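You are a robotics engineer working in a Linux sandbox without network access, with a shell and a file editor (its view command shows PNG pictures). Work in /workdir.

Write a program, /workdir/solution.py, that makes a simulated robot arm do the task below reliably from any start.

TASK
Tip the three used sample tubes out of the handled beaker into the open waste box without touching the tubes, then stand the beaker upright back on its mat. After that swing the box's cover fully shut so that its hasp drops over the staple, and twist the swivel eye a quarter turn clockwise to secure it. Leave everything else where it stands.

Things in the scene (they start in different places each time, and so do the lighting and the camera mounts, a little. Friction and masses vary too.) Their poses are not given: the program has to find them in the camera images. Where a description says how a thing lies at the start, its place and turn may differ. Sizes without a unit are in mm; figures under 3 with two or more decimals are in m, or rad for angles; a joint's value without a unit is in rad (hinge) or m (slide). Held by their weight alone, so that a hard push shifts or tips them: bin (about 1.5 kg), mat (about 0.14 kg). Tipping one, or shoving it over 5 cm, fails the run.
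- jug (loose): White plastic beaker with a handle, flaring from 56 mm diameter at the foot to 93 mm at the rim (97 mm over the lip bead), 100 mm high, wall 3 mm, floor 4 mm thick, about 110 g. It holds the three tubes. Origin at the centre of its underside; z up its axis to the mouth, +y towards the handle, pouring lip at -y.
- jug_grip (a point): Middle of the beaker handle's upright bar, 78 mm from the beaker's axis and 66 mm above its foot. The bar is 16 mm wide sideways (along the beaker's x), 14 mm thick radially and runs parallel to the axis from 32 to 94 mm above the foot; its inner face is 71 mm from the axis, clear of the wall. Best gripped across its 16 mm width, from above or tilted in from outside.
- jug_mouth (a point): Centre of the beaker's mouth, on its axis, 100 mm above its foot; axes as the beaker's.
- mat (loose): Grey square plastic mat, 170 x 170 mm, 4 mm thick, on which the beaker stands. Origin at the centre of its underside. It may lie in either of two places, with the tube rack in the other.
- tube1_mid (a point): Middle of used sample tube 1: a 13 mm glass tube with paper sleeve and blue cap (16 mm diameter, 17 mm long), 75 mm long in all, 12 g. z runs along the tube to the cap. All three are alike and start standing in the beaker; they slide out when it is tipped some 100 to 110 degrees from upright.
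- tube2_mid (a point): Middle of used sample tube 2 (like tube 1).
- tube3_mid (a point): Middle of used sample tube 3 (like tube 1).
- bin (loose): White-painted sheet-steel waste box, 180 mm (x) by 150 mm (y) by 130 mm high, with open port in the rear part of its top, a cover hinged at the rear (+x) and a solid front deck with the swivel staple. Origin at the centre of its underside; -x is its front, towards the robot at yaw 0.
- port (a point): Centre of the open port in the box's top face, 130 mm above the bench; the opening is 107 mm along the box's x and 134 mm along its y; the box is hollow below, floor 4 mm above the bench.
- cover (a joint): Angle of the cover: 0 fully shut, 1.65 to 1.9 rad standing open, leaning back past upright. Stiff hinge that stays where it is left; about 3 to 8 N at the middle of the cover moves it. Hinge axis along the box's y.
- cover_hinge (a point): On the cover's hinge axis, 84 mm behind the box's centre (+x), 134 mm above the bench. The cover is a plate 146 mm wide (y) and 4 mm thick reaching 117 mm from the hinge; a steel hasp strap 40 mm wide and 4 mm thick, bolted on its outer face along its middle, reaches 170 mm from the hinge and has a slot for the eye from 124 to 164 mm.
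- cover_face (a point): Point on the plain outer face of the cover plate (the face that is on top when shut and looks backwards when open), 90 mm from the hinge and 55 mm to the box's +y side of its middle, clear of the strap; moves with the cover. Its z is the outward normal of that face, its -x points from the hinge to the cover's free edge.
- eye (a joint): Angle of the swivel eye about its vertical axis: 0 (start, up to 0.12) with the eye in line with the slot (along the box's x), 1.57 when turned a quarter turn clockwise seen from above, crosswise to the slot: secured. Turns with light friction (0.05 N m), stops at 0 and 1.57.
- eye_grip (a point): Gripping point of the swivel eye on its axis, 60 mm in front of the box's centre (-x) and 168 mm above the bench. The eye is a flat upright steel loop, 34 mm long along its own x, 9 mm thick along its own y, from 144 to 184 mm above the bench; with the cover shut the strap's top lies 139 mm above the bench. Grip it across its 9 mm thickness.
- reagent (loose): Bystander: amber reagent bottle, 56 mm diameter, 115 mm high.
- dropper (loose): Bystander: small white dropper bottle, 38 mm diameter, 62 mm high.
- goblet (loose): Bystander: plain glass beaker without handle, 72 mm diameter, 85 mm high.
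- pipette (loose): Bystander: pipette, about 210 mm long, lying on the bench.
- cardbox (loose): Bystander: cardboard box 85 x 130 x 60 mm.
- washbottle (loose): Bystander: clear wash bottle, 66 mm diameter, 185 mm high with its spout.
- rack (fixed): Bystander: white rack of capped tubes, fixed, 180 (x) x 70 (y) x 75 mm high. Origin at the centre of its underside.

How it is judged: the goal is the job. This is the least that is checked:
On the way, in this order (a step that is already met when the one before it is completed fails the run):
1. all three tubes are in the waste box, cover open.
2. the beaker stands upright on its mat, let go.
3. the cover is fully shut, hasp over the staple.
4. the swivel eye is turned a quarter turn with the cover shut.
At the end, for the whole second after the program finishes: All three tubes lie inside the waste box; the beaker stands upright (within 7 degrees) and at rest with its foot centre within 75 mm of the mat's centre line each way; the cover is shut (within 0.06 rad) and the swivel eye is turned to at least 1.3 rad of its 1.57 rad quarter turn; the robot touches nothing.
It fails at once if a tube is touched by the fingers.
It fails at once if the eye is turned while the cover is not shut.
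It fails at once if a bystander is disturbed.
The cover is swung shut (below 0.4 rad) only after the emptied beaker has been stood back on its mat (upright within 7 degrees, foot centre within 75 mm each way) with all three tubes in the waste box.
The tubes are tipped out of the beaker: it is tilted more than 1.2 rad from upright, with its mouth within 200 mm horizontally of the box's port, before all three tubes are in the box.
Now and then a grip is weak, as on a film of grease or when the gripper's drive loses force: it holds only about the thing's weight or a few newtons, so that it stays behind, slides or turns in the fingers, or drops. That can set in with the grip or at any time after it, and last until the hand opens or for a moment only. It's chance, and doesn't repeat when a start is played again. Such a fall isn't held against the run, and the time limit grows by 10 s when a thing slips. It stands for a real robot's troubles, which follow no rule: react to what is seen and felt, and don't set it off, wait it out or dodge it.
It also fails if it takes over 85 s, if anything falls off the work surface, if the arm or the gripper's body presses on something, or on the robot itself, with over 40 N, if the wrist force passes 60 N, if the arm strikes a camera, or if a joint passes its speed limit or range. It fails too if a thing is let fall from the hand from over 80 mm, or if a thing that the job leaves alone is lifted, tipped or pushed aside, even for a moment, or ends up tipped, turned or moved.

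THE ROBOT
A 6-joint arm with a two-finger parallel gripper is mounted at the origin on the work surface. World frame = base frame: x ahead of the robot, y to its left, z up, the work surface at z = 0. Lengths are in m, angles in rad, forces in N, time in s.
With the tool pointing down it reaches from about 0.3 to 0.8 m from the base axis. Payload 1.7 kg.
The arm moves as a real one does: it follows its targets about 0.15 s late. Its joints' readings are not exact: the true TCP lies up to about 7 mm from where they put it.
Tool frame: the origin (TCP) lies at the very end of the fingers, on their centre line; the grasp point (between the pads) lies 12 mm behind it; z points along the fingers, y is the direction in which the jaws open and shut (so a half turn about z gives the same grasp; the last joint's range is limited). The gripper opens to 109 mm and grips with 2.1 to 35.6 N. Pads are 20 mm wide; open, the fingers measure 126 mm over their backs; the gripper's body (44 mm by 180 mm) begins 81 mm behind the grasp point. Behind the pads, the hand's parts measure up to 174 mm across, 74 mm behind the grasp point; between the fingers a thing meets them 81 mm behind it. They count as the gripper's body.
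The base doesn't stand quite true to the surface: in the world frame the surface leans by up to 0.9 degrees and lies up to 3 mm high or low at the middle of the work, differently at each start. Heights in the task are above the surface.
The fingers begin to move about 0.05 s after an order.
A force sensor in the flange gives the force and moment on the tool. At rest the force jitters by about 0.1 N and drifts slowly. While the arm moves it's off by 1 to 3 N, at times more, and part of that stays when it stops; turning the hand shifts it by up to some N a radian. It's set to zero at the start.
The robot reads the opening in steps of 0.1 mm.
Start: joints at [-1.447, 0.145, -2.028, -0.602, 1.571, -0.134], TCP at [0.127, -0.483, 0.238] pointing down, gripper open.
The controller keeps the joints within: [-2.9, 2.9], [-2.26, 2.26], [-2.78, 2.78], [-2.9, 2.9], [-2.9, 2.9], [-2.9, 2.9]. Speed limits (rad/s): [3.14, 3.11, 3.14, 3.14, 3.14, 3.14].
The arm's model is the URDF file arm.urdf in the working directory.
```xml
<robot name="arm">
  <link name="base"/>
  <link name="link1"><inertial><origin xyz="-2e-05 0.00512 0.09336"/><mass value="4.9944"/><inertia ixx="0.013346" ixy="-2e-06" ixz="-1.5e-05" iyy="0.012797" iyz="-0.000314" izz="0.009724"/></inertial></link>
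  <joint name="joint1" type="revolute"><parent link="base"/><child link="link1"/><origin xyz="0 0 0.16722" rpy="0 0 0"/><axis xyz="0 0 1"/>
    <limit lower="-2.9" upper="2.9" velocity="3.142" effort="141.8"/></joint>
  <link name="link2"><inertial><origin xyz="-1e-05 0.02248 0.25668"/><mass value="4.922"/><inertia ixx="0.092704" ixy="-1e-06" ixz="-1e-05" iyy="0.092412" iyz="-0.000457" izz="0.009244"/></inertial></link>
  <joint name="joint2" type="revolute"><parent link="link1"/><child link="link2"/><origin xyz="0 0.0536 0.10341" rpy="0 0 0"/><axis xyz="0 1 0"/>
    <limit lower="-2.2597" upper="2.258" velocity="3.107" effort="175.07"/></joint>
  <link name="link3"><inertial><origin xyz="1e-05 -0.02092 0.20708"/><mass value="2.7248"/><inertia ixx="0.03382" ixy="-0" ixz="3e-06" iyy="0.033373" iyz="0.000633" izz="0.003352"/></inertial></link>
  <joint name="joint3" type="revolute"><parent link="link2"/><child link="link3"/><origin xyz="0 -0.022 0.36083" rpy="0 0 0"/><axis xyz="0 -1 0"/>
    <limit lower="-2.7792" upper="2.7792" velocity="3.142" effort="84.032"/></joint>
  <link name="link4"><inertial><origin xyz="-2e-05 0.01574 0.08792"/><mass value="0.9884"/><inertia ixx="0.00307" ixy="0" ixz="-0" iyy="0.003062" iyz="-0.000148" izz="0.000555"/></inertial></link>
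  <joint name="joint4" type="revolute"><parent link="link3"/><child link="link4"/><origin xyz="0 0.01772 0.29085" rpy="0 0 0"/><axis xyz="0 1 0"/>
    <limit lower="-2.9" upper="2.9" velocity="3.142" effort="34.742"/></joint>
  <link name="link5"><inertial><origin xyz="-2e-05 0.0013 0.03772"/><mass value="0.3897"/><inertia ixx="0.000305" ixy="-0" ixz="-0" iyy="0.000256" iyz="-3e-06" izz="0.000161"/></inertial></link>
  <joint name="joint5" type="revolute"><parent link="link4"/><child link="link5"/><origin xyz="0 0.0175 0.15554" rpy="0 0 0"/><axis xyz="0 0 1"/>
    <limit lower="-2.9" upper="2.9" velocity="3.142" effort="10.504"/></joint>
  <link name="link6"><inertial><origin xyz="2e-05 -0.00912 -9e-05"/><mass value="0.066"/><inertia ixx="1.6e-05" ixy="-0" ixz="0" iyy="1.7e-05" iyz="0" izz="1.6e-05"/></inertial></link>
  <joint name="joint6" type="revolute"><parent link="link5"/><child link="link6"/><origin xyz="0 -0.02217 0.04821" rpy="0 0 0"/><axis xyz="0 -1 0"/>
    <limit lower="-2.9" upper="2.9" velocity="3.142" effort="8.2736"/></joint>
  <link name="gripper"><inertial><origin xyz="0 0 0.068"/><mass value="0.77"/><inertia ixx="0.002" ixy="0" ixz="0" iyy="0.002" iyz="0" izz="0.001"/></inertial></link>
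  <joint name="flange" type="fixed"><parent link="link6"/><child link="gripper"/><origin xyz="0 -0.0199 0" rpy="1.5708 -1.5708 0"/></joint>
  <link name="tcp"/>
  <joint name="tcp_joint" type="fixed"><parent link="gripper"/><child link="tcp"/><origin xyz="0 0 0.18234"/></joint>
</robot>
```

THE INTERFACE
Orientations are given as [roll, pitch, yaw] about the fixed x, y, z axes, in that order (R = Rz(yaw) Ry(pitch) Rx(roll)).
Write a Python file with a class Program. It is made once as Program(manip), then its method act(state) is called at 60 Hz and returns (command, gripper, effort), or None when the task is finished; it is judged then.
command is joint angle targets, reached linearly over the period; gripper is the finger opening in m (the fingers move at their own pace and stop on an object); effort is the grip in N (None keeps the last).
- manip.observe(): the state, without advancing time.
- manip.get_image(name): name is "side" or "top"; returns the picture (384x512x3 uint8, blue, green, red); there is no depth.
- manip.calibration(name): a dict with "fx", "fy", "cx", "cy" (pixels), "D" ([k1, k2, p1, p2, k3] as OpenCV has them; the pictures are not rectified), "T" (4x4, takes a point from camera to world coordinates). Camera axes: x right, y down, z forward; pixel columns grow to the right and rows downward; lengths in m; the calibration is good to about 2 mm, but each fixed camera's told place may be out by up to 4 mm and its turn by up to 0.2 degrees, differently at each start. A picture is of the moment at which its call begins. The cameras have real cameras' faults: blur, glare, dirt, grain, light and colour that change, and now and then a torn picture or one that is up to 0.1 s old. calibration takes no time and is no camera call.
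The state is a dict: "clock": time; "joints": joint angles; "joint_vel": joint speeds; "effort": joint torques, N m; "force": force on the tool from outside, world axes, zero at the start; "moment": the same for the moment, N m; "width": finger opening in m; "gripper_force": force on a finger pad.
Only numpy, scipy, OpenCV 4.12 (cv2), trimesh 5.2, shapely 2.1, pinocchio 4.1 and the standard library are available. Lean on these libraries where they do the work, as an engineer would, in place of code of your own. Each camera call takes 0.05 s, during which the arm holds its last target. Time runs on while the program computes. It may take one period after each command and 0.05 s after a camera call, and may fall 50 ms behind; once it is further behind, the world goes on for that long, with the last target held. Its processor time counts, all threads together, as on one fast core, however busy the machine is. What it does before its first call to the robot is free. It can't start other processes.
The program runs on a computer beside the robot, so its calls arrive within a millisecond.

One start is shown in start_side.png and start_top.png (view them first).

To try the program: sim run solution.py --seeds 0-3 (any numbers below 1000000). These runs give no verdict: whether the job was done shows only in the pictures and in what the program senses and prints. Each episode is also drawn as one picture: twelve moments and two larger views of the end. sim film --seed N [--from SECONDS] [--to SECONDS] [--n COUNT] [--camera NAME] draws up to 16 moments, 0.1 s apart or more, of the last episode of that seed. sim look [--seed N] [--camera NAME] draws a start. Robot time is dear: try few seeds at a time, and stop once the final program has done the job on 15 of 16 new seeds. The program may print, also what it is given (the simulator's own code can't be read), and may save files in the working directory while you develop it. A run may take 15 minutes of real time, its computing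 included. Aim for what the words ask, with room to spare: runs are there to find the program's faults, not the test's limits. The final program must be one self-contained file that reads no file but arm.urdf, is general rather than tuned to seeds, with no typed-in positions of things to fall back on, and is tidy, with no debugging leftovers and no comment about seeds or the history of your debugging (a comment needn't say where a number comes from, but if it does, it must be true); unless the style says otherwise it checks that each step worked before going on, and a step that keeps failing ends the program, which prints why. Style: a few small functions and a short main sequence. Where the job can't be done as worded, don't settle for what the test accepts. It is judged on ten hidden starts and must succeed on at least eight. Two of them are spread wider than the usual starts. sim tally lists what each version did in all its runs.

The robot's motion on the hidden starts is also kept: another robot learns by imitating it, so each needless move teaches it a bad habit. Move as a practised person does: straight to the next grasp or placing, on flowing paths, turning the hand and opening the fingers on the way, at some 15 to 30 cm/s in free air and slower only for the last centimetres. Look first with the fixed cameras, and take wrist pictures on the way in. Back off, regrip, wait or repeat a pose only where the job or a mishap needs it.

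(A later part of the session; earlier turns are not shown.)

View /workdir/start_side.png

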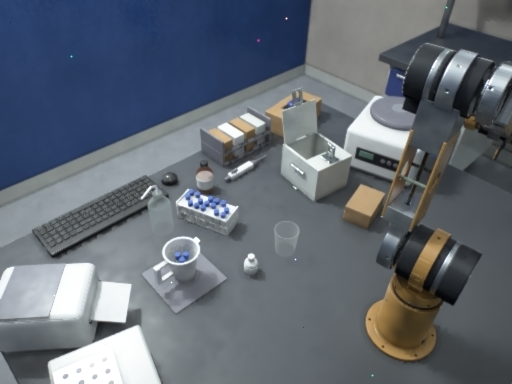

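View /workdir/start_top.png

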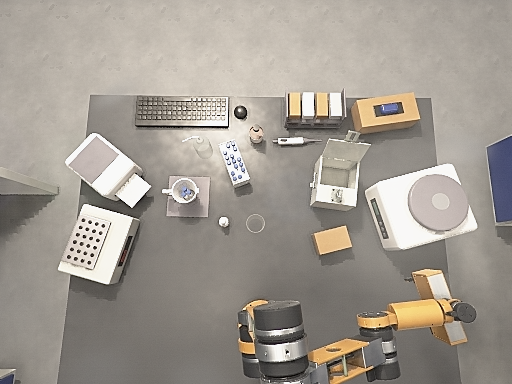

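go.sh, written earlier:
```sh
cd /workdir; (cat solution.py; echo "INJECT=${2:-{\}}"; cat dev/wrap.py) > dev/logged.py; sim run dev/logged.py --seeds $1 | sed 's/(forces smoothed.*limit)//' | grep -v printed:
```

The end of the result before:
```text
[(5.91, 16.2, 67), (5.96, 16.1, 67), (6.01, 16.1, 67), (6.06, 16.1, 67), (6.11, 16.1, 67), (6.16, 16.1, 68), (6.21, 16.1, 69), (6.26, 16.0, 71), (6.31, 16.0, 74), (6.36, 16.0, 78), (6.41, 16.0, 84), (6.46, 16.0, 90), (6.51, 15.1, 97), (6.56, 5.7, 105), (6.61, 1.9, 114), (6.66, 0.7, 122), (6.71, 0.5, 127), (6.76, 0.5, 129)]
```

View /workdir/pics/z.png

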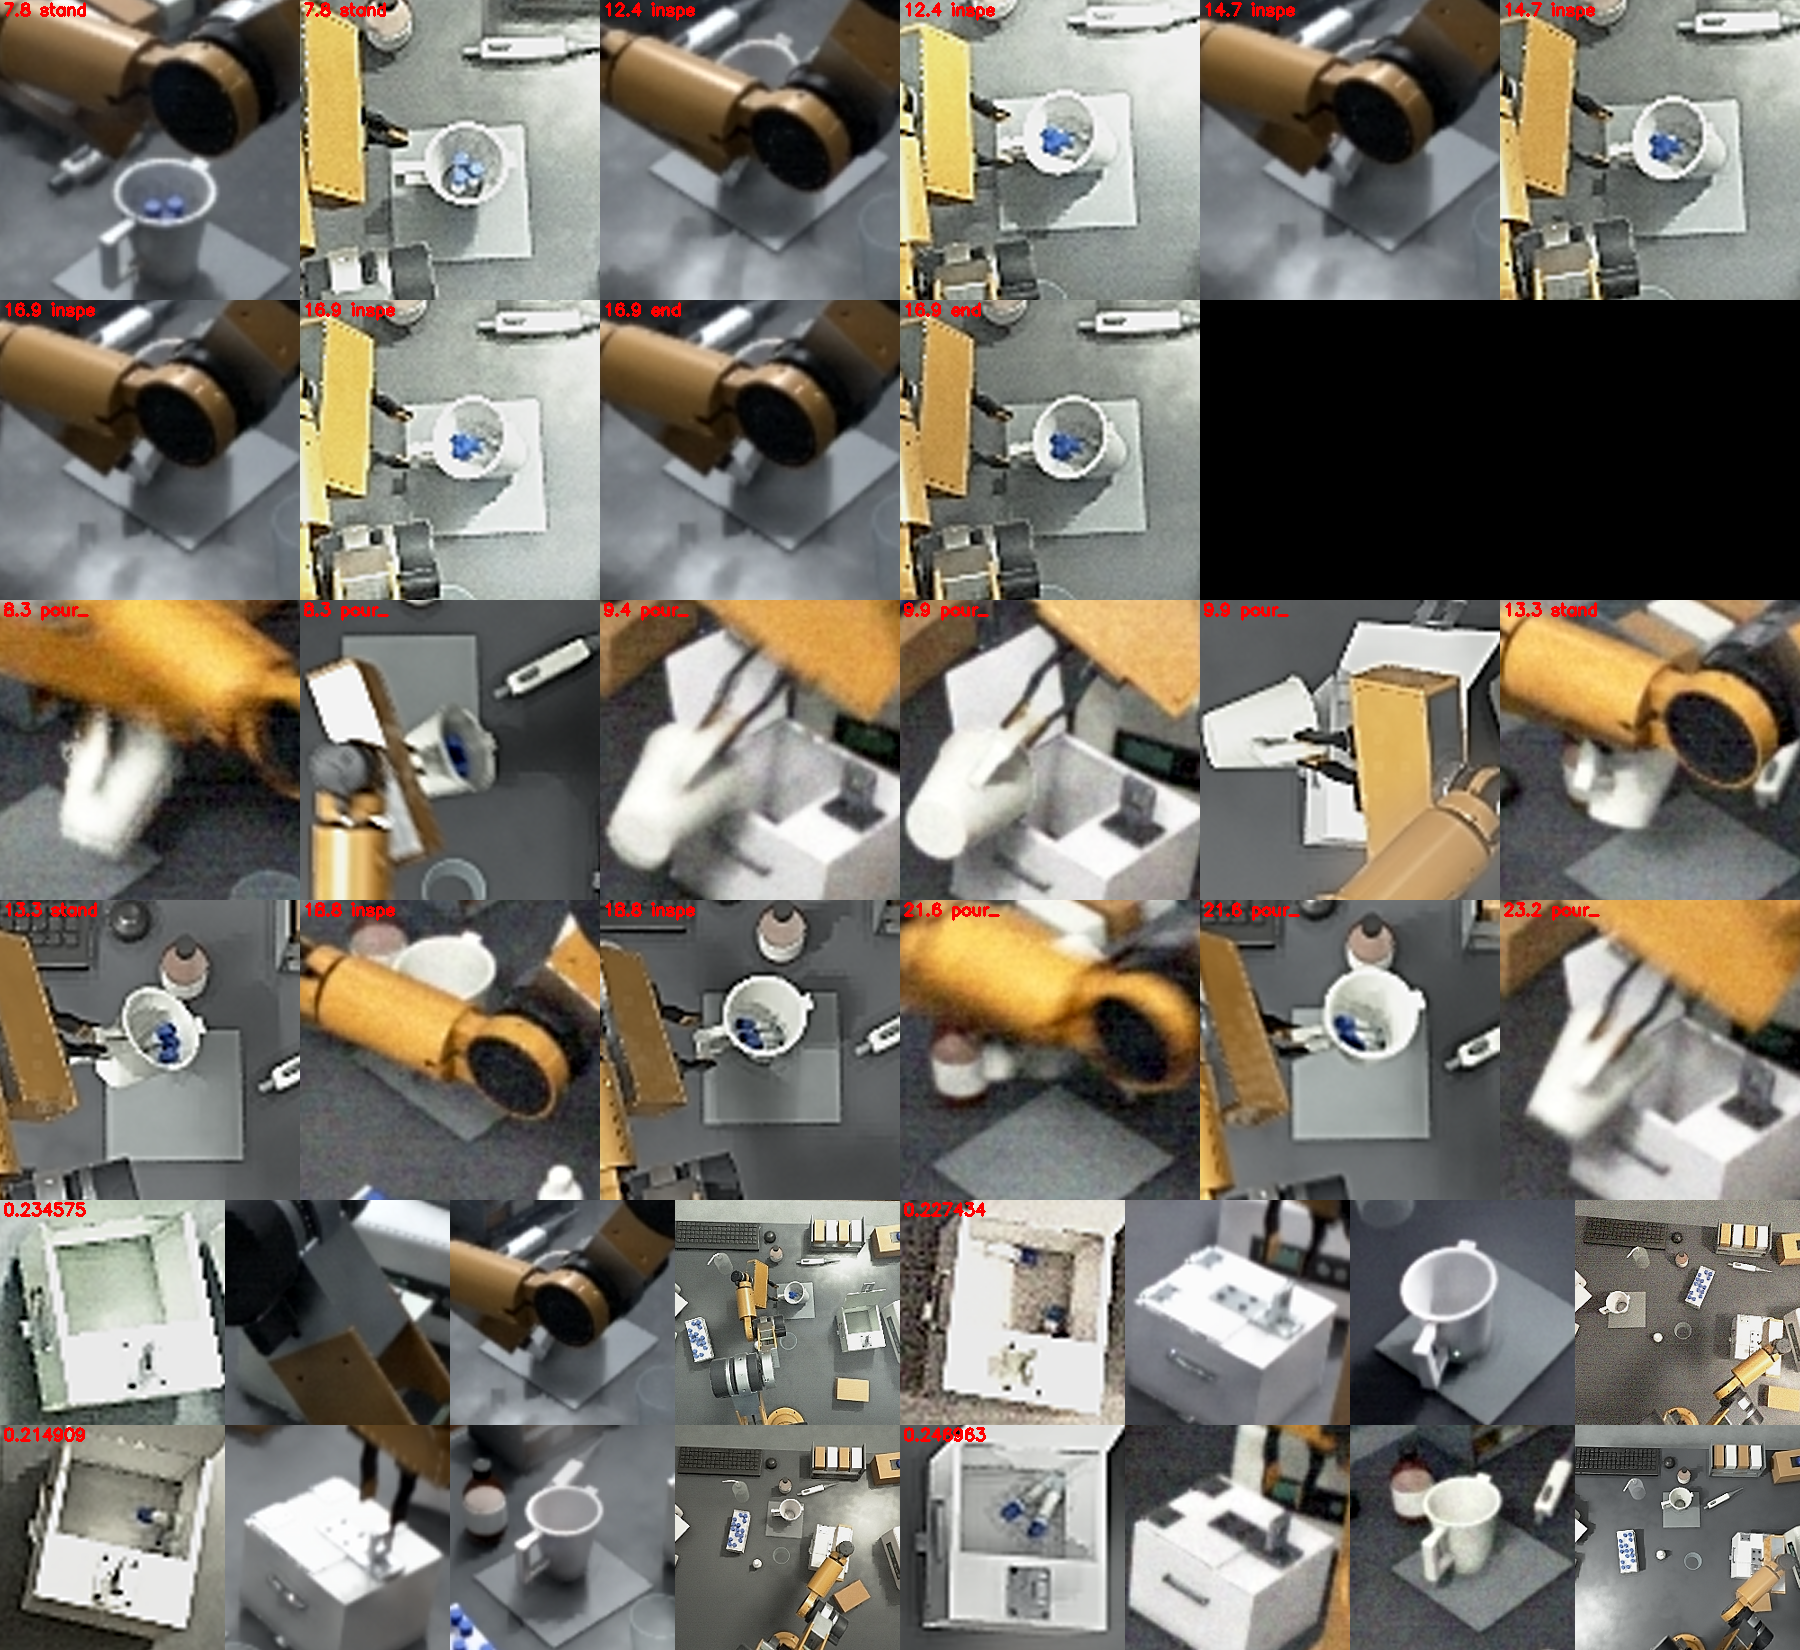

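```bash
cd /workdir; python3 - <<'E'
s=open('solution.py').read()
def rep(a,b):
    global s
    assert a in s,a; s=s.replace(a,b)
def cut(a,b,new):
    global s
    i=s.index(a); j=s.index(b,i) if b else len(s); s=s[:i]+new+s[j:]
cut("def block_edges","def bottle_edges",'''def box_edges(camera):
    return unhidden(BOX, camera, lambda x, y, z: (abs(x) < 0.09) & (abs(y) < 0.075) & (z < 0.13))


''')
rep("PORT = rectangle(-0.025, 0.082, 0.067, 0.13)\n",'''BOX_TOP = np.vstack([rectangle(-0.09, 0.09, 0.075, 0.13), rectangle(-0.025, 0.082, 0.067, 0.13)])
BOX = np.vstack([BOX_TOP, rectangle(-0.09, 0.09, 0.075, 0)]
                + [line((x, y, 0), (x, y, 0.13)) for x in (-0.09, 0.09) for y in (-0.075, 0.075)])
''')
rep("[rectangle(-0.09, 0.09, 0.075, 0.13), PORT, apply","[BOX_TOP, apply")
cut("def find_jug","def find_box",'''def find_jug(views):
    """The beaker, standing upright or tipped back on its handle."""
    on_handle = pose((0, -0.049, 0.014), -0.51 * X)
    rims = [best_yaw(views, jug_edges, T) for T in peaks(views, ring(0.047, 0.1, 24), bench(0.007, MAT_TOP), [0], 1, 3)]
    return best_fit(views, jug_edges, rims + [rims[0] @ on_handle], 0.28)


''')
rep("def best_yaw(views, model, T, steps):\n    poses = T @ pose(turn=np.outer(np.arange(steps) * 2 * np.pi / steps, Z))","def best_yaw(views, model, T):\n    poses = T @ pose(turn=np.outer(np.arange(0, 6.28, 0.16), Z))")
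cut("    def empty_beaker","    def take_handle",'''    def empty_beaker(self):
        jug, full = self.home, True
        for attempt in range(TRIES):
            self.grip, pour = plan_pour(jug, self.box, self.bottle)
            above = raised(self.home, 0.135)
            route = [(T, FAST) for T in (above, *around(above, pour[0][0], self.bottle))] + pour
            route = [(T @ self.grip, speed) for T, speed in route[:None if full else 1]]
            yield from self.take_handle(jug @ self.grip, attempt == 0)
            slipped = False
            try:
                yield from self.pour_and_return(route)
            except Slip as why:
                print("Slip:", why)
                slipped = True
                yield from self.stand_slipped_beaker([T for T, _ in route], jug @ self.grip)
            yield from self.jaws(0.05, 35)
            jug, full = yield from self.inspect_beaker(slipped)
            if not full and jug[2, 2] > 0.99 and norm((jug - self.home)[:2, 3]) < 0.045:
                return
        raise Failure("the beaker could not be emptied and stood back on its mat")

''')
rep('''        yield from self.move(*legs)
        yield from self.jaws(0, 35)
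''','''        yield from self.move(*legs, blend=0.65)
        self.unladen = self.moment()
        yield from self.jaws(0, 35)
''')
cut("    def pour_and_return","        yield from self.hold(0.4)\n        pitch = self.pitch()",'''    def pour_and_return(self, route):
        start, place = fk(self.q), self.home @ self.grip
        out = [(raised(start, 0.015), 0.05), (raised(start, 0.135), 0.2), *route]
        back = [(T, 0.24) for T, _ in route[::-1]] + [(raised(place, 0.015), 0.18), (place, 0.04)]
        yield from self.carry(out, [("side", lambda jug: jug[2, 2] < np.cos(0.42) and jug[2, 3] > 0.1),
                                    ("side", lambda jug: jug[2, 2] < np.cos(1.55))])
        yield from self.hold(0.3)
        yield from self.carry(back, [("top", lambda jug: norm((jug - self.home)[:3, 3]) < 0.13)])
        yield from self.hold(0.1)

    def carry(self, legs, glances):
        """Move with the beaker, minding the grip and glancing (camera, when); in doubt, stop for a proper look."""
        settled = 0
        for command in self.move(*legs, blend=0.7):
            jug = self.hand @ inv(self.grip)
            height = (self.hand - self.home @ self.grip)[2, 3]
            if not self.gripping(0.016):
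                raise Slip("the handle is not held")
            if 0.006 < height < 0.07 and self.weight(jug) < 0.6:
                raise Slip("the hand does not bear the beaker's weight")
            jolt = norm(self.moment() - 2 * self.moment(0.1) + self.moment(0.2))
            doubt = height > 0.04 and self.state["clock"] > settled and jolt > 0.5
            if glances and glances[0][1](jug):
                doubt = self.pitch(glances.pop(0)[:1]) or doubt
            if doubt:
                yield from self.hold(0.45)
                if self.pitch():
                    raise Slip("the beaker turned in the fingers")
                settled = self.state["clock"] + 0.8
            yield command

    def stand_slipped_beaker(self, route, grasp):
        """Bring the beaker back, rest the edge of its foot on the mat and let it pivot upright in slack fingers."""
        lifting = fk(self.q)[2, 3] > self.hand[2, 3] - 0.001 and norm((self.hand - grasp)[:3, 3]) < 0.02
        if lifting and self.state["width"] > 0.014:
            yield from self.move((grasp, 0.08), blend=0.3)
            yield from self.hold(0.15)
            return
        yield from self.hold(0.2)
        if self.state["width"] < 0.014:
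            return
        place = self.home @ self.grip
        passed = [T for T in route[1:] if T[:3, 2] @ place[:3, 2] > self.hand[:3, 2] @ place[:3, 2]]
        yield from self.move(*[(raised(T, 0.025), 0.18) for T in [fk(self.q), *passed[::-1]]], (route[0], 0.18))
''')
rep('''        yield from self.hold(0.4)
        pitch = self.pitch()
''','''        yield from self.hold(0.4)
        if self.state["width"] < 0.014:
            return
        pitch = self.pitch()
''')
cut("    def inspect_beaker","        if jug is None:\n            raise",'''    def inspect_beaker(self, slipped):
        """The released beaker's pose and whether tubes are left in it."""
        top, jug = View(self.manip, "top"), None
        if not slipped:
            jug = best_fit([top], jug_edges, [self.home], 0.75 * refine([self.first["top"]], jug_edges, self.home)[0])
        if jug is None:
            yield from self.move((self.clear_above(), 0.2))
            side, top = self.look(2)
            jug = find_jug([side, top])
''')
rep("cap_blue(views[1], jug)","cap_blue(top, jug)")
rep("(raised(self.hand, max(0.21 - self.hand[2, 3], 0)), 0.2)","(self.clear_above(), 0.22)")
rep('''    def hold(self''','''    def clear_above(self):
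        return raised(fk(self.q), max(0.21 - self.hand[2, 3], 0))

    def hold(self''')
rep('''    def gripping(''','''    def weight(self, jug):
        """The weight in N that the hand bears, from the moment about the flange; valid at the grasp's orientation."""
        arm = np.cross(apply(jug, (0, 0.008, 0.048)) - apply(self.hand, -0.182 * Z), -Z)
        return (self.moment() - self.unladen) @ arm / (arm @ arm)

    def gripping(''')
rep('''        self.q = np.array(self.state["joints"])
        if not stopped''','''        self.q = ik(raised(fk(self.q), 0.005), self.q)
        if not stopped''')
rep("self.opening, self.effort, before = opening, effort, np.inf","self.opening, self.effort = opening, effort")
cut("    def find_eye",None,'''    def find_eye(self):
        """The grasp on the eye: its height as felt on the strap, its place allowing for any slide of the box."""
        before = refine([self.first["top"]], box_edges, self.box)[1]
        now = best_fit([View(self.manip, "top")], box_edges, self.box @ pose(np.outer((0, -0.02, -0.04), X)), 0.12)
        box = self.box if now is None else now @ inv(before) @ self.box
        return raised(box, self.hand[2, 3] - STRAP_TOP - box[2, 3]) @ pose(EYE) @ DOWN

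    def twist(self, grasp, start):
        """Close on the eye and turn it to its stop, giving way sideways so as not to shove the box. Returns where it is."""
        grasp, free, self.effort = grasp.copy(), self.moment(), 15
        for t in np.arange(0, 3.0, 1 / 60):
            share = (1 - np.cos(np.pi * np.clip((t - 0.75) / 2, 0, 1))) / 2
            if t > 0.8 and self.state["width"] < 0.005:
                break
            # The sensor's offset fades as the hand turns back to about where it was zeroed.
            push = np.cross(Z, self.moment() - (1 - share) * free) / 0.17
            grasp[:3, 3] += 0.0017 * np.clip(push, -5, 5) / 60
            self.opening = max(0.027 - 0.03 * t, 0)
            self.q = ik(grasp @ pose(turn=(start + share * (1.54 - start)) * Z), self.q)
            yield self.q, self.opening, self.effort
        return grasp

    def turn_eye(self):
        self.opening, start, grasp = 0.036, 0.05, self.find_eye()
        legs = [(raised(fk(self.q), 0.018), 0.1)]
        for _ in range(TRIES):
            yield from self.move(*legs, (grasp @ pose(turn=start * Z), 0.12), blend=0.35)
            grasp = yield from self.twist(grasp, start)
            turned = self.gripping(0.009)           # an eye that lags the hand holds the jaws apart
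            yield from self.jaws(0.03 if turned else 0.05, 15)
            if turned:
                yield from self.move((raised(fk(self.q), 0.06), 0.2), blend=0.35)
                return
            legs, start = [], 0.6
        raise Failure("the eye could not be gripped and turned")
''')
cut("def pour_poses","def plan_pour",'''def pour_legs(box, heading, roll):
    """The beaker's poses and speeds from beside the box to tipped 120 degrees, the rim's lowest point dipping into the port."""
    stages = ((0.125, 0.21, 0.5, FAST), (0.045, 0.185, 1.1, 0.17), (0.02, 0.16, 1.4, 0.14),
              (0.016, 0.13, 1.7, 0.1), (0.016, 0.122, 1.85, 0.06), (0.016, 0.122, 2.09, 0.06))
    return [(box @ pose(0.018 * X, heading * Z) @ pose((0, y, z), tilt * X) @ pose((0, 0.0485, -0.1), roll * Z), speed)
            for y, z, tilt, speed in stages]


''')
rep("poses = pour_poses(box","legs = pour_legs(box");rep("poses[-1] @ grip","legs[-1][0] @ grip");rep("cost, grip, poses","cost, grip, legs")
rep("and the beaker's poses in the pour that","and the legs of the pour that")
open('solution.py','w').write(s)
w=open('dev/wrap.py').read()
w=w.replace("    def find_eye","""    def weight(s,j):
        w=super().weight(j); s.W=getattr(s,'W',[])+[w]; return w
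    def find_eye""").replace("' '.join(s.notes))","' '.join(s.notes),'Wmin %.2f'%min(getattr(s,'W',[9])))")
open('dev/wrap.py','w').write(w)
E
bash dev/go.sh 11-14 "{'0.234575':('pour_and_return',0,99,2.1),'0.220008':('pour_and_return',3.4,99,2.1)}"; python3 dev/an.py 4; sim tally | tail -2; python3 -c "
import cv2,numpy as np; cv2.imwrite('pics/z.png',np.vstack([cv2.imread('pics/plot.png'),cv2.imread('pics/end.png')]))"
```

View /workdir/pics/z.png

```text
seed 11: ran (27.77 s, 1.07 s of it while the program computed)
  peaks : {'wrist_N': 18.17, 'joint_speed': 0.51}
    0.212525 take_@0.0 pour_@5.6 pitchs@7.4=0.00 pitchs@8.8=0.00 pitcht@13.0=0.00 inspe@14.9 shut_@16.1 turn_@21.4 eye[ 0.  0. -6.] Wmin 1.16
seed 12: ran (18.22 s, 1.19 s of it while the program computed)
  peaks : {'wrist_N': 3.19, 'joint_speed': 0.51}
    INJECT ('pour_and_return', 3.4, 99, 2.1) 9.775
    Slip: the handle is not held
    Stopped: the beaker has fallen and does not stand upright on the bench
    0.220008 take_@0.0 pour_@6.4 pitchs@8.4=0.00 pitchs@10.0=-0.00 pitch@11.0=-0.00 stand@15.0 inspe@15.9 Wmin 1.68
seed 13: ran (31.23 s, 1.18 s of it while the program computed)
  peaks : {'wrist_N': 14.87, 'joint_speed': 0.51}
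    0.257751 take_@0.0 pour_@6.8 pitchs@9.3=0.00 pitchs@10.9=0.00 pitcht@16.2=0.00 inspe@18.1 shut_@18.1 turn_@24.8 eye[-1.  1. -7.] Wmin 1.16
seed 14: ran (33.32 s, 1.52 s of it while the program computed)
  peaks : {'wrist_N': 18.94, 'joint_speed': 0.51}
    INJECT ('pour_and_return', 0, 99, 2.1) 5.8917
    Slip: the hand does not bear the beaker's weight
    0.234575 take_@0.0 pour_@5.9 stand@6.5 inspe@7.7 take_@8.9 pour_@11.3 pitchs@13.2=0.00 pitchs@14.6=0.00 pitcht@18.9=-0.00 inspe@20.8 shut_@20.8 turn_@26.9 eye[ 1. -1. -5.] Wmin 0.52
seed 11 drawn, picture: /workdir/pics/film_38_11.png
seed 12 drawn, picture: /workdir/pics/film_38_12.png
seed 13 drawn, picture: /workdir/pics/film_38_13.png
seed 14 drawn, picture: /workdir/pics/film_38_14.png
4 run
0.220008 box moved [1. 0.] 0.0 jug score 0.12/0.53 blue 0.004/0.226 [0.59 0.22] 0.16 [ 0.5  -0.16] -0.13
0.212525 box moved [4. 3.] 0.042 jug score 0.20/0.28 blue 0.003/0.063 [ 0.59 -0.03] 0.3 [ 0.42 -0.29] -0.19
0.257751 box moved [3. 4.] 0.022 jug score 0.49/0.41 blue 0.016/0.135 [0.46 0.29] 0.1 [ 0.55 -0.24] -0.1
0.234575 box moved [0. 2.] 0.026 jug score 0.36/0.40 blue 0.006/0.104 [ 0.57 -0.03] 0.07 [ 0.42 -0.31] 0.15
version 7, dev/logged.py: 4 runs, on seeds 11-14; peak wrist force 19 N, highest fall 63 mm, largest shift of a thing to be left alone 0 mm
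The program as it stands hasn't run.
```

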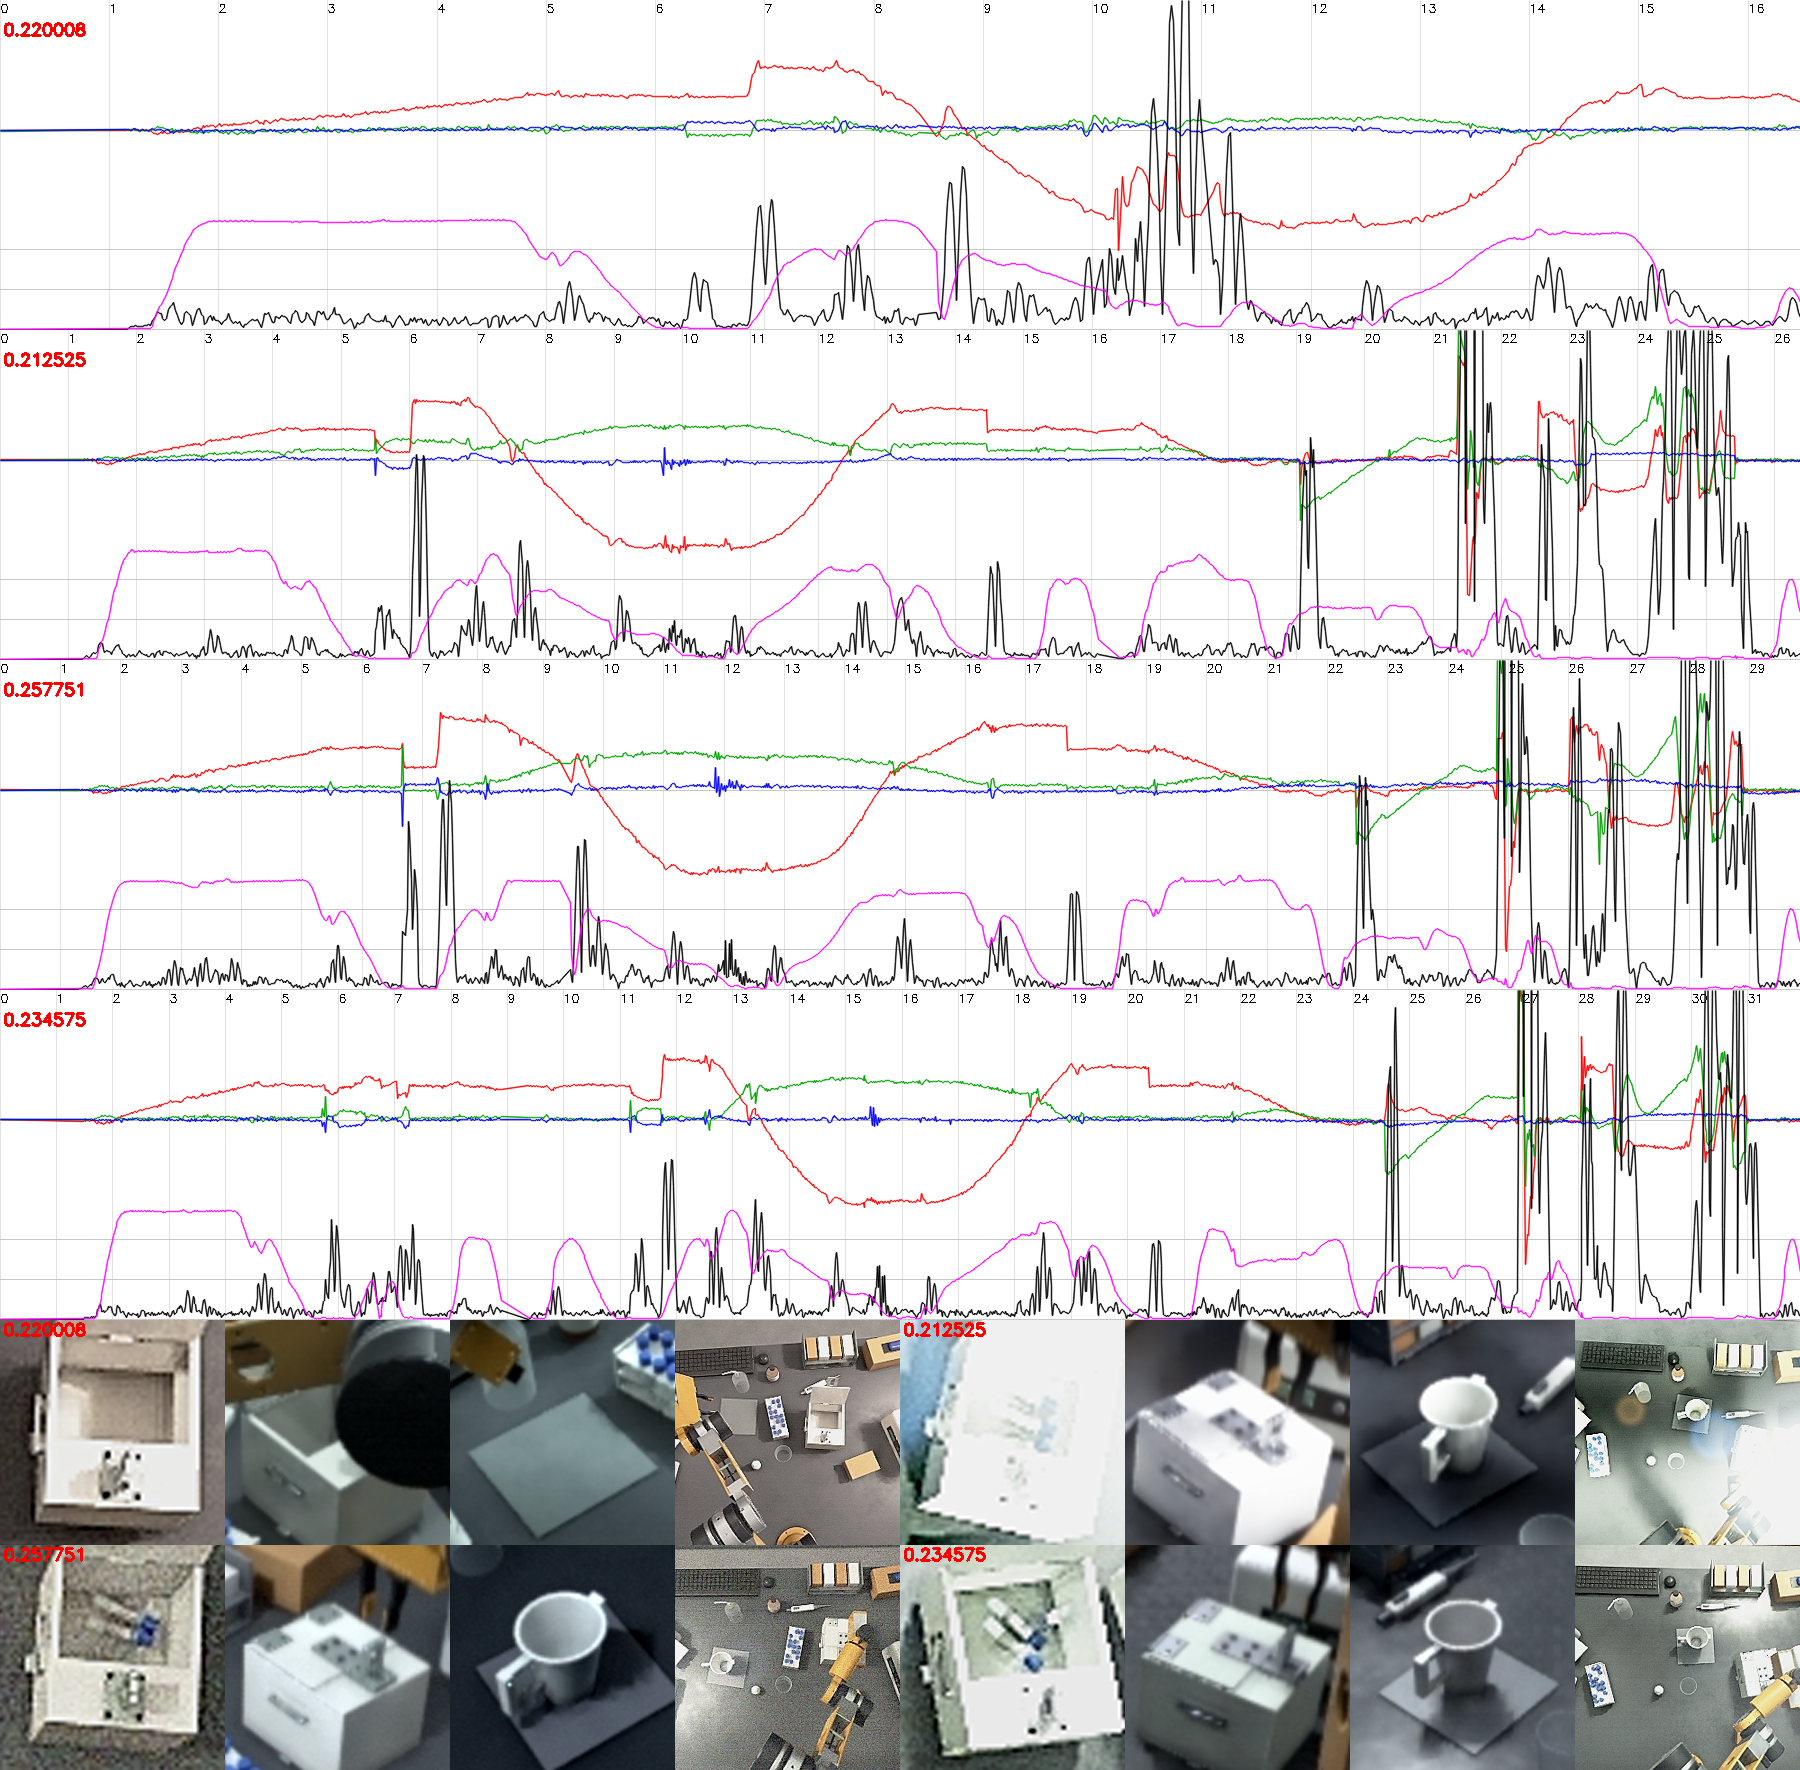

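```bash
cd /workdir; mkdir -p keep; cp data/r_0.220008.pkl keep/a12.pkl; cp data/r_0.246963.pkl keep/a17.pkl; cp data/r_0.214909.pkl keep/a15.pkl; cp data/r_0.227434.pkl keep/a16.pkl; cat > dev/pp.py <<'E'
import sys,time; sys.path.insert(0,'dev')
from an import *
ims=[]
for f in sys.argv[1:]:
  d=pickle.load(open(f,'rb')); print(f)
  for ph,n,st,im in d['pics']:
    if ph[:5] not in('pour_','stand'): continue
    first=view(d,'start',n); t=time.process_time(); v=View(M(im,d['cal']),n).without(first); jug=fk(st['joints'])@inv(d['grip']); t1=time.process_time(); pitch_in_hand([v],jug); t2=time.process_time(); s=(-.005,0,.005)
    sc=np.array([v.match(v.outline(jug_edges,T),pose(grid(s,s,0)@v.cal['T'][:3,:3].T)@T).max() for T in (pitched(jug,p) for p in np.arange(-7,12)*.13)])*100
    print('%5.1f %4s tilt %.2f'%(st['clock'],n,np.arccos(jug[2,2])),' '.join(('[%2d]' if i==7 else '%2d')%x for i,x in enumerate(sc)),'ms %d %d'%(1000*(t1-t),1000*(t2-t1)))
    c=apply(jug,(0,.02,.05)); I=crop(v,c,40,300); u,w=v.project(np.vstack([c,v.outline(jug_edges,jug)[:,0]]),np.array([np.eye(4),jug]))
    for a,b in zip(u[1,1:],w[1,1:]): cv2.circle(I,(int(150+3.75*(a-u[0,0])),int(150+3.75*(b-w[0,0]))),1,(0,0,255),-1)
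    ims.append(cv2.putText(I,'%.1f %s'%(st['clock'],ph[:5]),(3,15),0,.55,(0,0,255),2))
while len(ims)%6: ims.append(ims[0]*0)
cv2.imwrite('pics/z.png',np.vstack([np.hstack(ims[i:i+6]) for i in range(0,min(len(ims),18),6)]))
E
python3 dev/pp.py keep/a12.pkl keep/a17.pkl keep/a15.pkl keep/a16.pkl data/r_0.212525.pkl data/r_0.257751.pkl data/r_0.234575.pkl; sim film --seed 12 --from 9.7 --to 16 --n 16 --camera side
```

View /workdir/pics/z.png

```text
keep/a12.pkl
  8.4 side tilt 0.42  8  7  4  3  2  1  2 [ 5]  8  6  7  4  3  1 -1 -1 -1  0  0 ms 19 27
 10.0 side tilt 1.56  0  1  0  3 11 15 15 [ 6]  6  5  0  1  0  0  2  4  5  4  4 ms 12 24
 11.0 side tilt 1.90  1  1  7  9  7  9  8 [ 8]  4  1  3  9  7  3  2  2  3  3  0 ms 12 22
 11.0  top tilt 1.90  8  6  7  8 20 19 17 [13] 12 10 10 10  7  6  3  2  5  4  6 ms 8 24
keep/a17.pkl
  8.3 side tilt 0.29  4  4  2  2  4  7 10 [15] 17 18 19 21 25 23 19 19 18 15 11 ms 10 22
  8.3  top tilt 0.29  0  0  1  4  5  5  5 [ 4]  5  3  1  3  1  2  4 -2 -5 -5 -3 ms 8 21
  9.4 side tilt 1.01 14 13  9  8  6 11 12 [17] 22 25 26 34 37 35 30 25 20 17 19 ms 10 21
  9.9 side tilt 1.13 16  9  7  7  6 10 16 [18] 21 25 29 35 39 35 27 20 16 20 21 ms 8 23
  9.9  top tilt 1.13 16 17 19 17 18 17 17 [19] 20 20 18 28 44 40 33 20 17 13 10 ms 8 20
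 13.3 side tilt 0.00  4  1  0 -3 -3 -2  2 [ 3]  6  9 11 16 16 14  8  3  2  1  0 ms 8 19
 13.3  top tilt 0.00  2  3  6  9 12 10 18 [15] 14 21 22 28 32 27 22 22 16 11 14 ms 8 20
 21.6 side tilt 0.07 -1 -1  0  0  2  2  2 [ 4]  2  3  0  2  1  0 -4 -6 -5 -5 -4 ms 8 19
 21.6  top tilt 0.07  6  7 11 16 17 23 32 [27] 26 22 18 16 14 11 11  7  8  6  5 ms 7 20
 23.2 side tilt 1.01 18 17 15 11 13 20 21 [28] 34 30 27 24 20 15 15 17 18 18 18 ms 10 23
 25.4 side tilt 2.09 10 10 10  9  9 13 22 [24] 16 11 10  9 11 15 15  9  8  8  7 ms 8 22
 25.4  top tilt 2.09 11  9  8 11 17 20 22 [28] 29 27 25 16 12 14 17 16 21 15 13 ms 9 25
 28.7  top tilt 0.06  8 10 15 19 23 29 36 [29] 26 22 17 14 10  9  6  4  3 11 11 ms 8 22
keep/a15.pkl
  7.8 side tilt 0.43  4  5  4  1  0  0  0 [ 0] -1  0  0  5  5  4  7  1  1  3  3 ms 8 17
  7.8  top tilt 0.43  3  1  2 -1 -1  0 -2 [-1] -2 -2  0  0  0  3  2 11 21 20 12 ms 8 21
  8.4 side tilt 0.58  5  2  3  2  0  2  2 [ 2]  0  1  5 14 13  6  4  1  0  2  3 ms 10 24
  8.4  top tilt 0.58 -3 -5 -4 -2  0 -1 -2 [-1] -2  0  0  3  2  1  2  1  1 -1 -2 ms 9 23
 10.2 side tilt 0.00  0  0  2  1  0  0  2 [ 3]  3  2  1  0  3  2  7  9 17 12  7 ms 8 21
 10.2  top tilt 0.00  3  3  2  1  1  2  3 [ 4]  4  4  5  7  5  7 12 20 24 19 19 ms 8 21
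 20.7 side tilt 1.00  3  4  4  2  0  1  8 [12] 11  7  6  5  2  2  2  2  1  1  2 ms 10 23
 23.2 side tilt 2.09  1  2  1  4  5 13 23 [27] 18 11  3  4  3  3  1  1  0  4  6 ms 8 21
 23.2  top tilt 2.09  5  6 10  5 10 16 20 [30] 27 25 23 16  9  6  8 10  9 15 11 ms 10 22
 25.9  top tilt 0.17  3  8 12 15 23 29 30 [31] 26 21 17 12  9  9  7  9  7 10  8 ms 8 23
keep/a16.pkl
  9.4 side tilt 1.01  6  6  6  3  5 12 25 [27] 24 16 14 14 15 14 12  9  6  4  9 ms 9 23
 11.8 side tilt 2.09  6  8  9  9 10 15 24 [23] 12  6  5  4  5  8 11 10  7  1  5 ms 7 20
 11.8  top tilt 2.09  9  9 16 20 24 30 35 [33] 25 18 12  9  9 10  8 15 16 16 12 ms 8 24
 15.8  top tilt 0.04  5  5  7  6  8  9 11 [18] 20 19 22 27 28 23 17 13 12 13  9 ms 7 21
 16.3 side tilt 0.01 -2 -3 -3 -1 -3 -3 -3 [-1]  1  0  2  1  3  5  1 -1 -1 -1 -3 ms 8 19
 16.3  top tilt 0.01  5  3  4  6  6  7  9 [14] 17 15 18 26 34 36 29 21 17 13 13 ms 8 25
 17.5 side tilt 0.00 -4 -5 -3 -1 -4 -5 -3 [-1]  0  1  3  4  7 11  5  1  2  2  2 ms 8 26
 17.5  top tilt 0.00  6  4  5  6  6  8  8 [12] 18 15 18 25 33 34 28 21 16 12 11 ms 8 19
data/r_0.212525.pkl
  7.4 side tilt 0.43 13 10 10 12  9  7  8 [ 9]  8  6  7  5  6  5  5  6  5  5  4 ms 7 21
  8.8 side tilt 1.56  7 10 10  5 15 19 21 [24] 21 14  7  5  3  0  1  8  6 10 10 ms 9 25
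 13.0  top tilt 0.09  5  7 10 11 15 23 22 [25] 21 18 15 11  8  7  4  1  1  3  0 ms 8 22
data/r_0.257751.pkl
  9.3 side tilt 0.42  5  4  4  5  7 11 16 [21] 21 16 20 16 12 10  8  7  6  5  4 ms 8 26
 10.9 side tilt 1.55 11 12 15 18 21 22 36 [38] 31 25 19 16 14 15 11  9  8  3  9 ms 8 25
 16.2  top tilt 0.03  5  7 12 17 19 30 35 [41] 37 24 22 16 11 12  9  8  5  7  8 ms 9 24
data/r_0.234575.pkl
 13.2 side tilt 0.43  5  4  3  5  4  4  3 [ 5]  8  4  3  1  2  2  2  3  2  1  1 ms 8 21
 14.6 side tilt 1.55  4  6  8  8 10 13 14 [23] 23 24 20 15 10  7  7  6  3 10  8 ms 7 21
 18.9  top tilt 0.08  5  7  9 12 14 19 22 [17] 16 15 13 11 12 13 12  8  5  8  5 ms 8 21
picture: /workdir/pics/part_1_12.png
```

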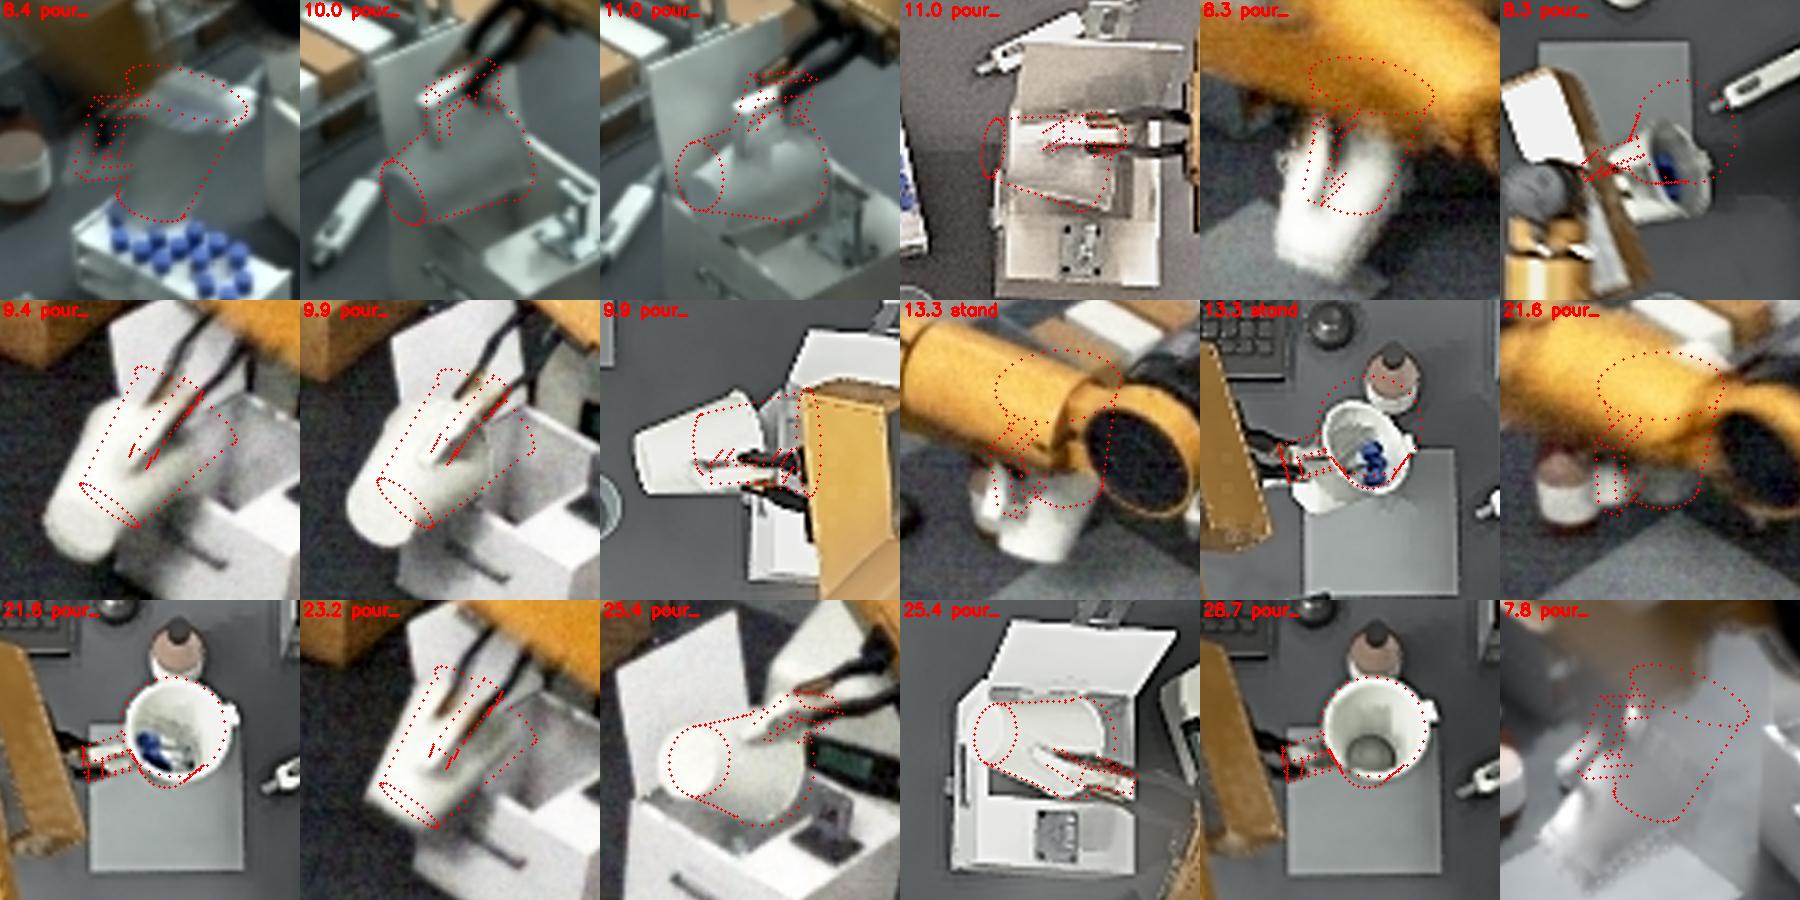

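View /workdir/pics/part_1_12.png

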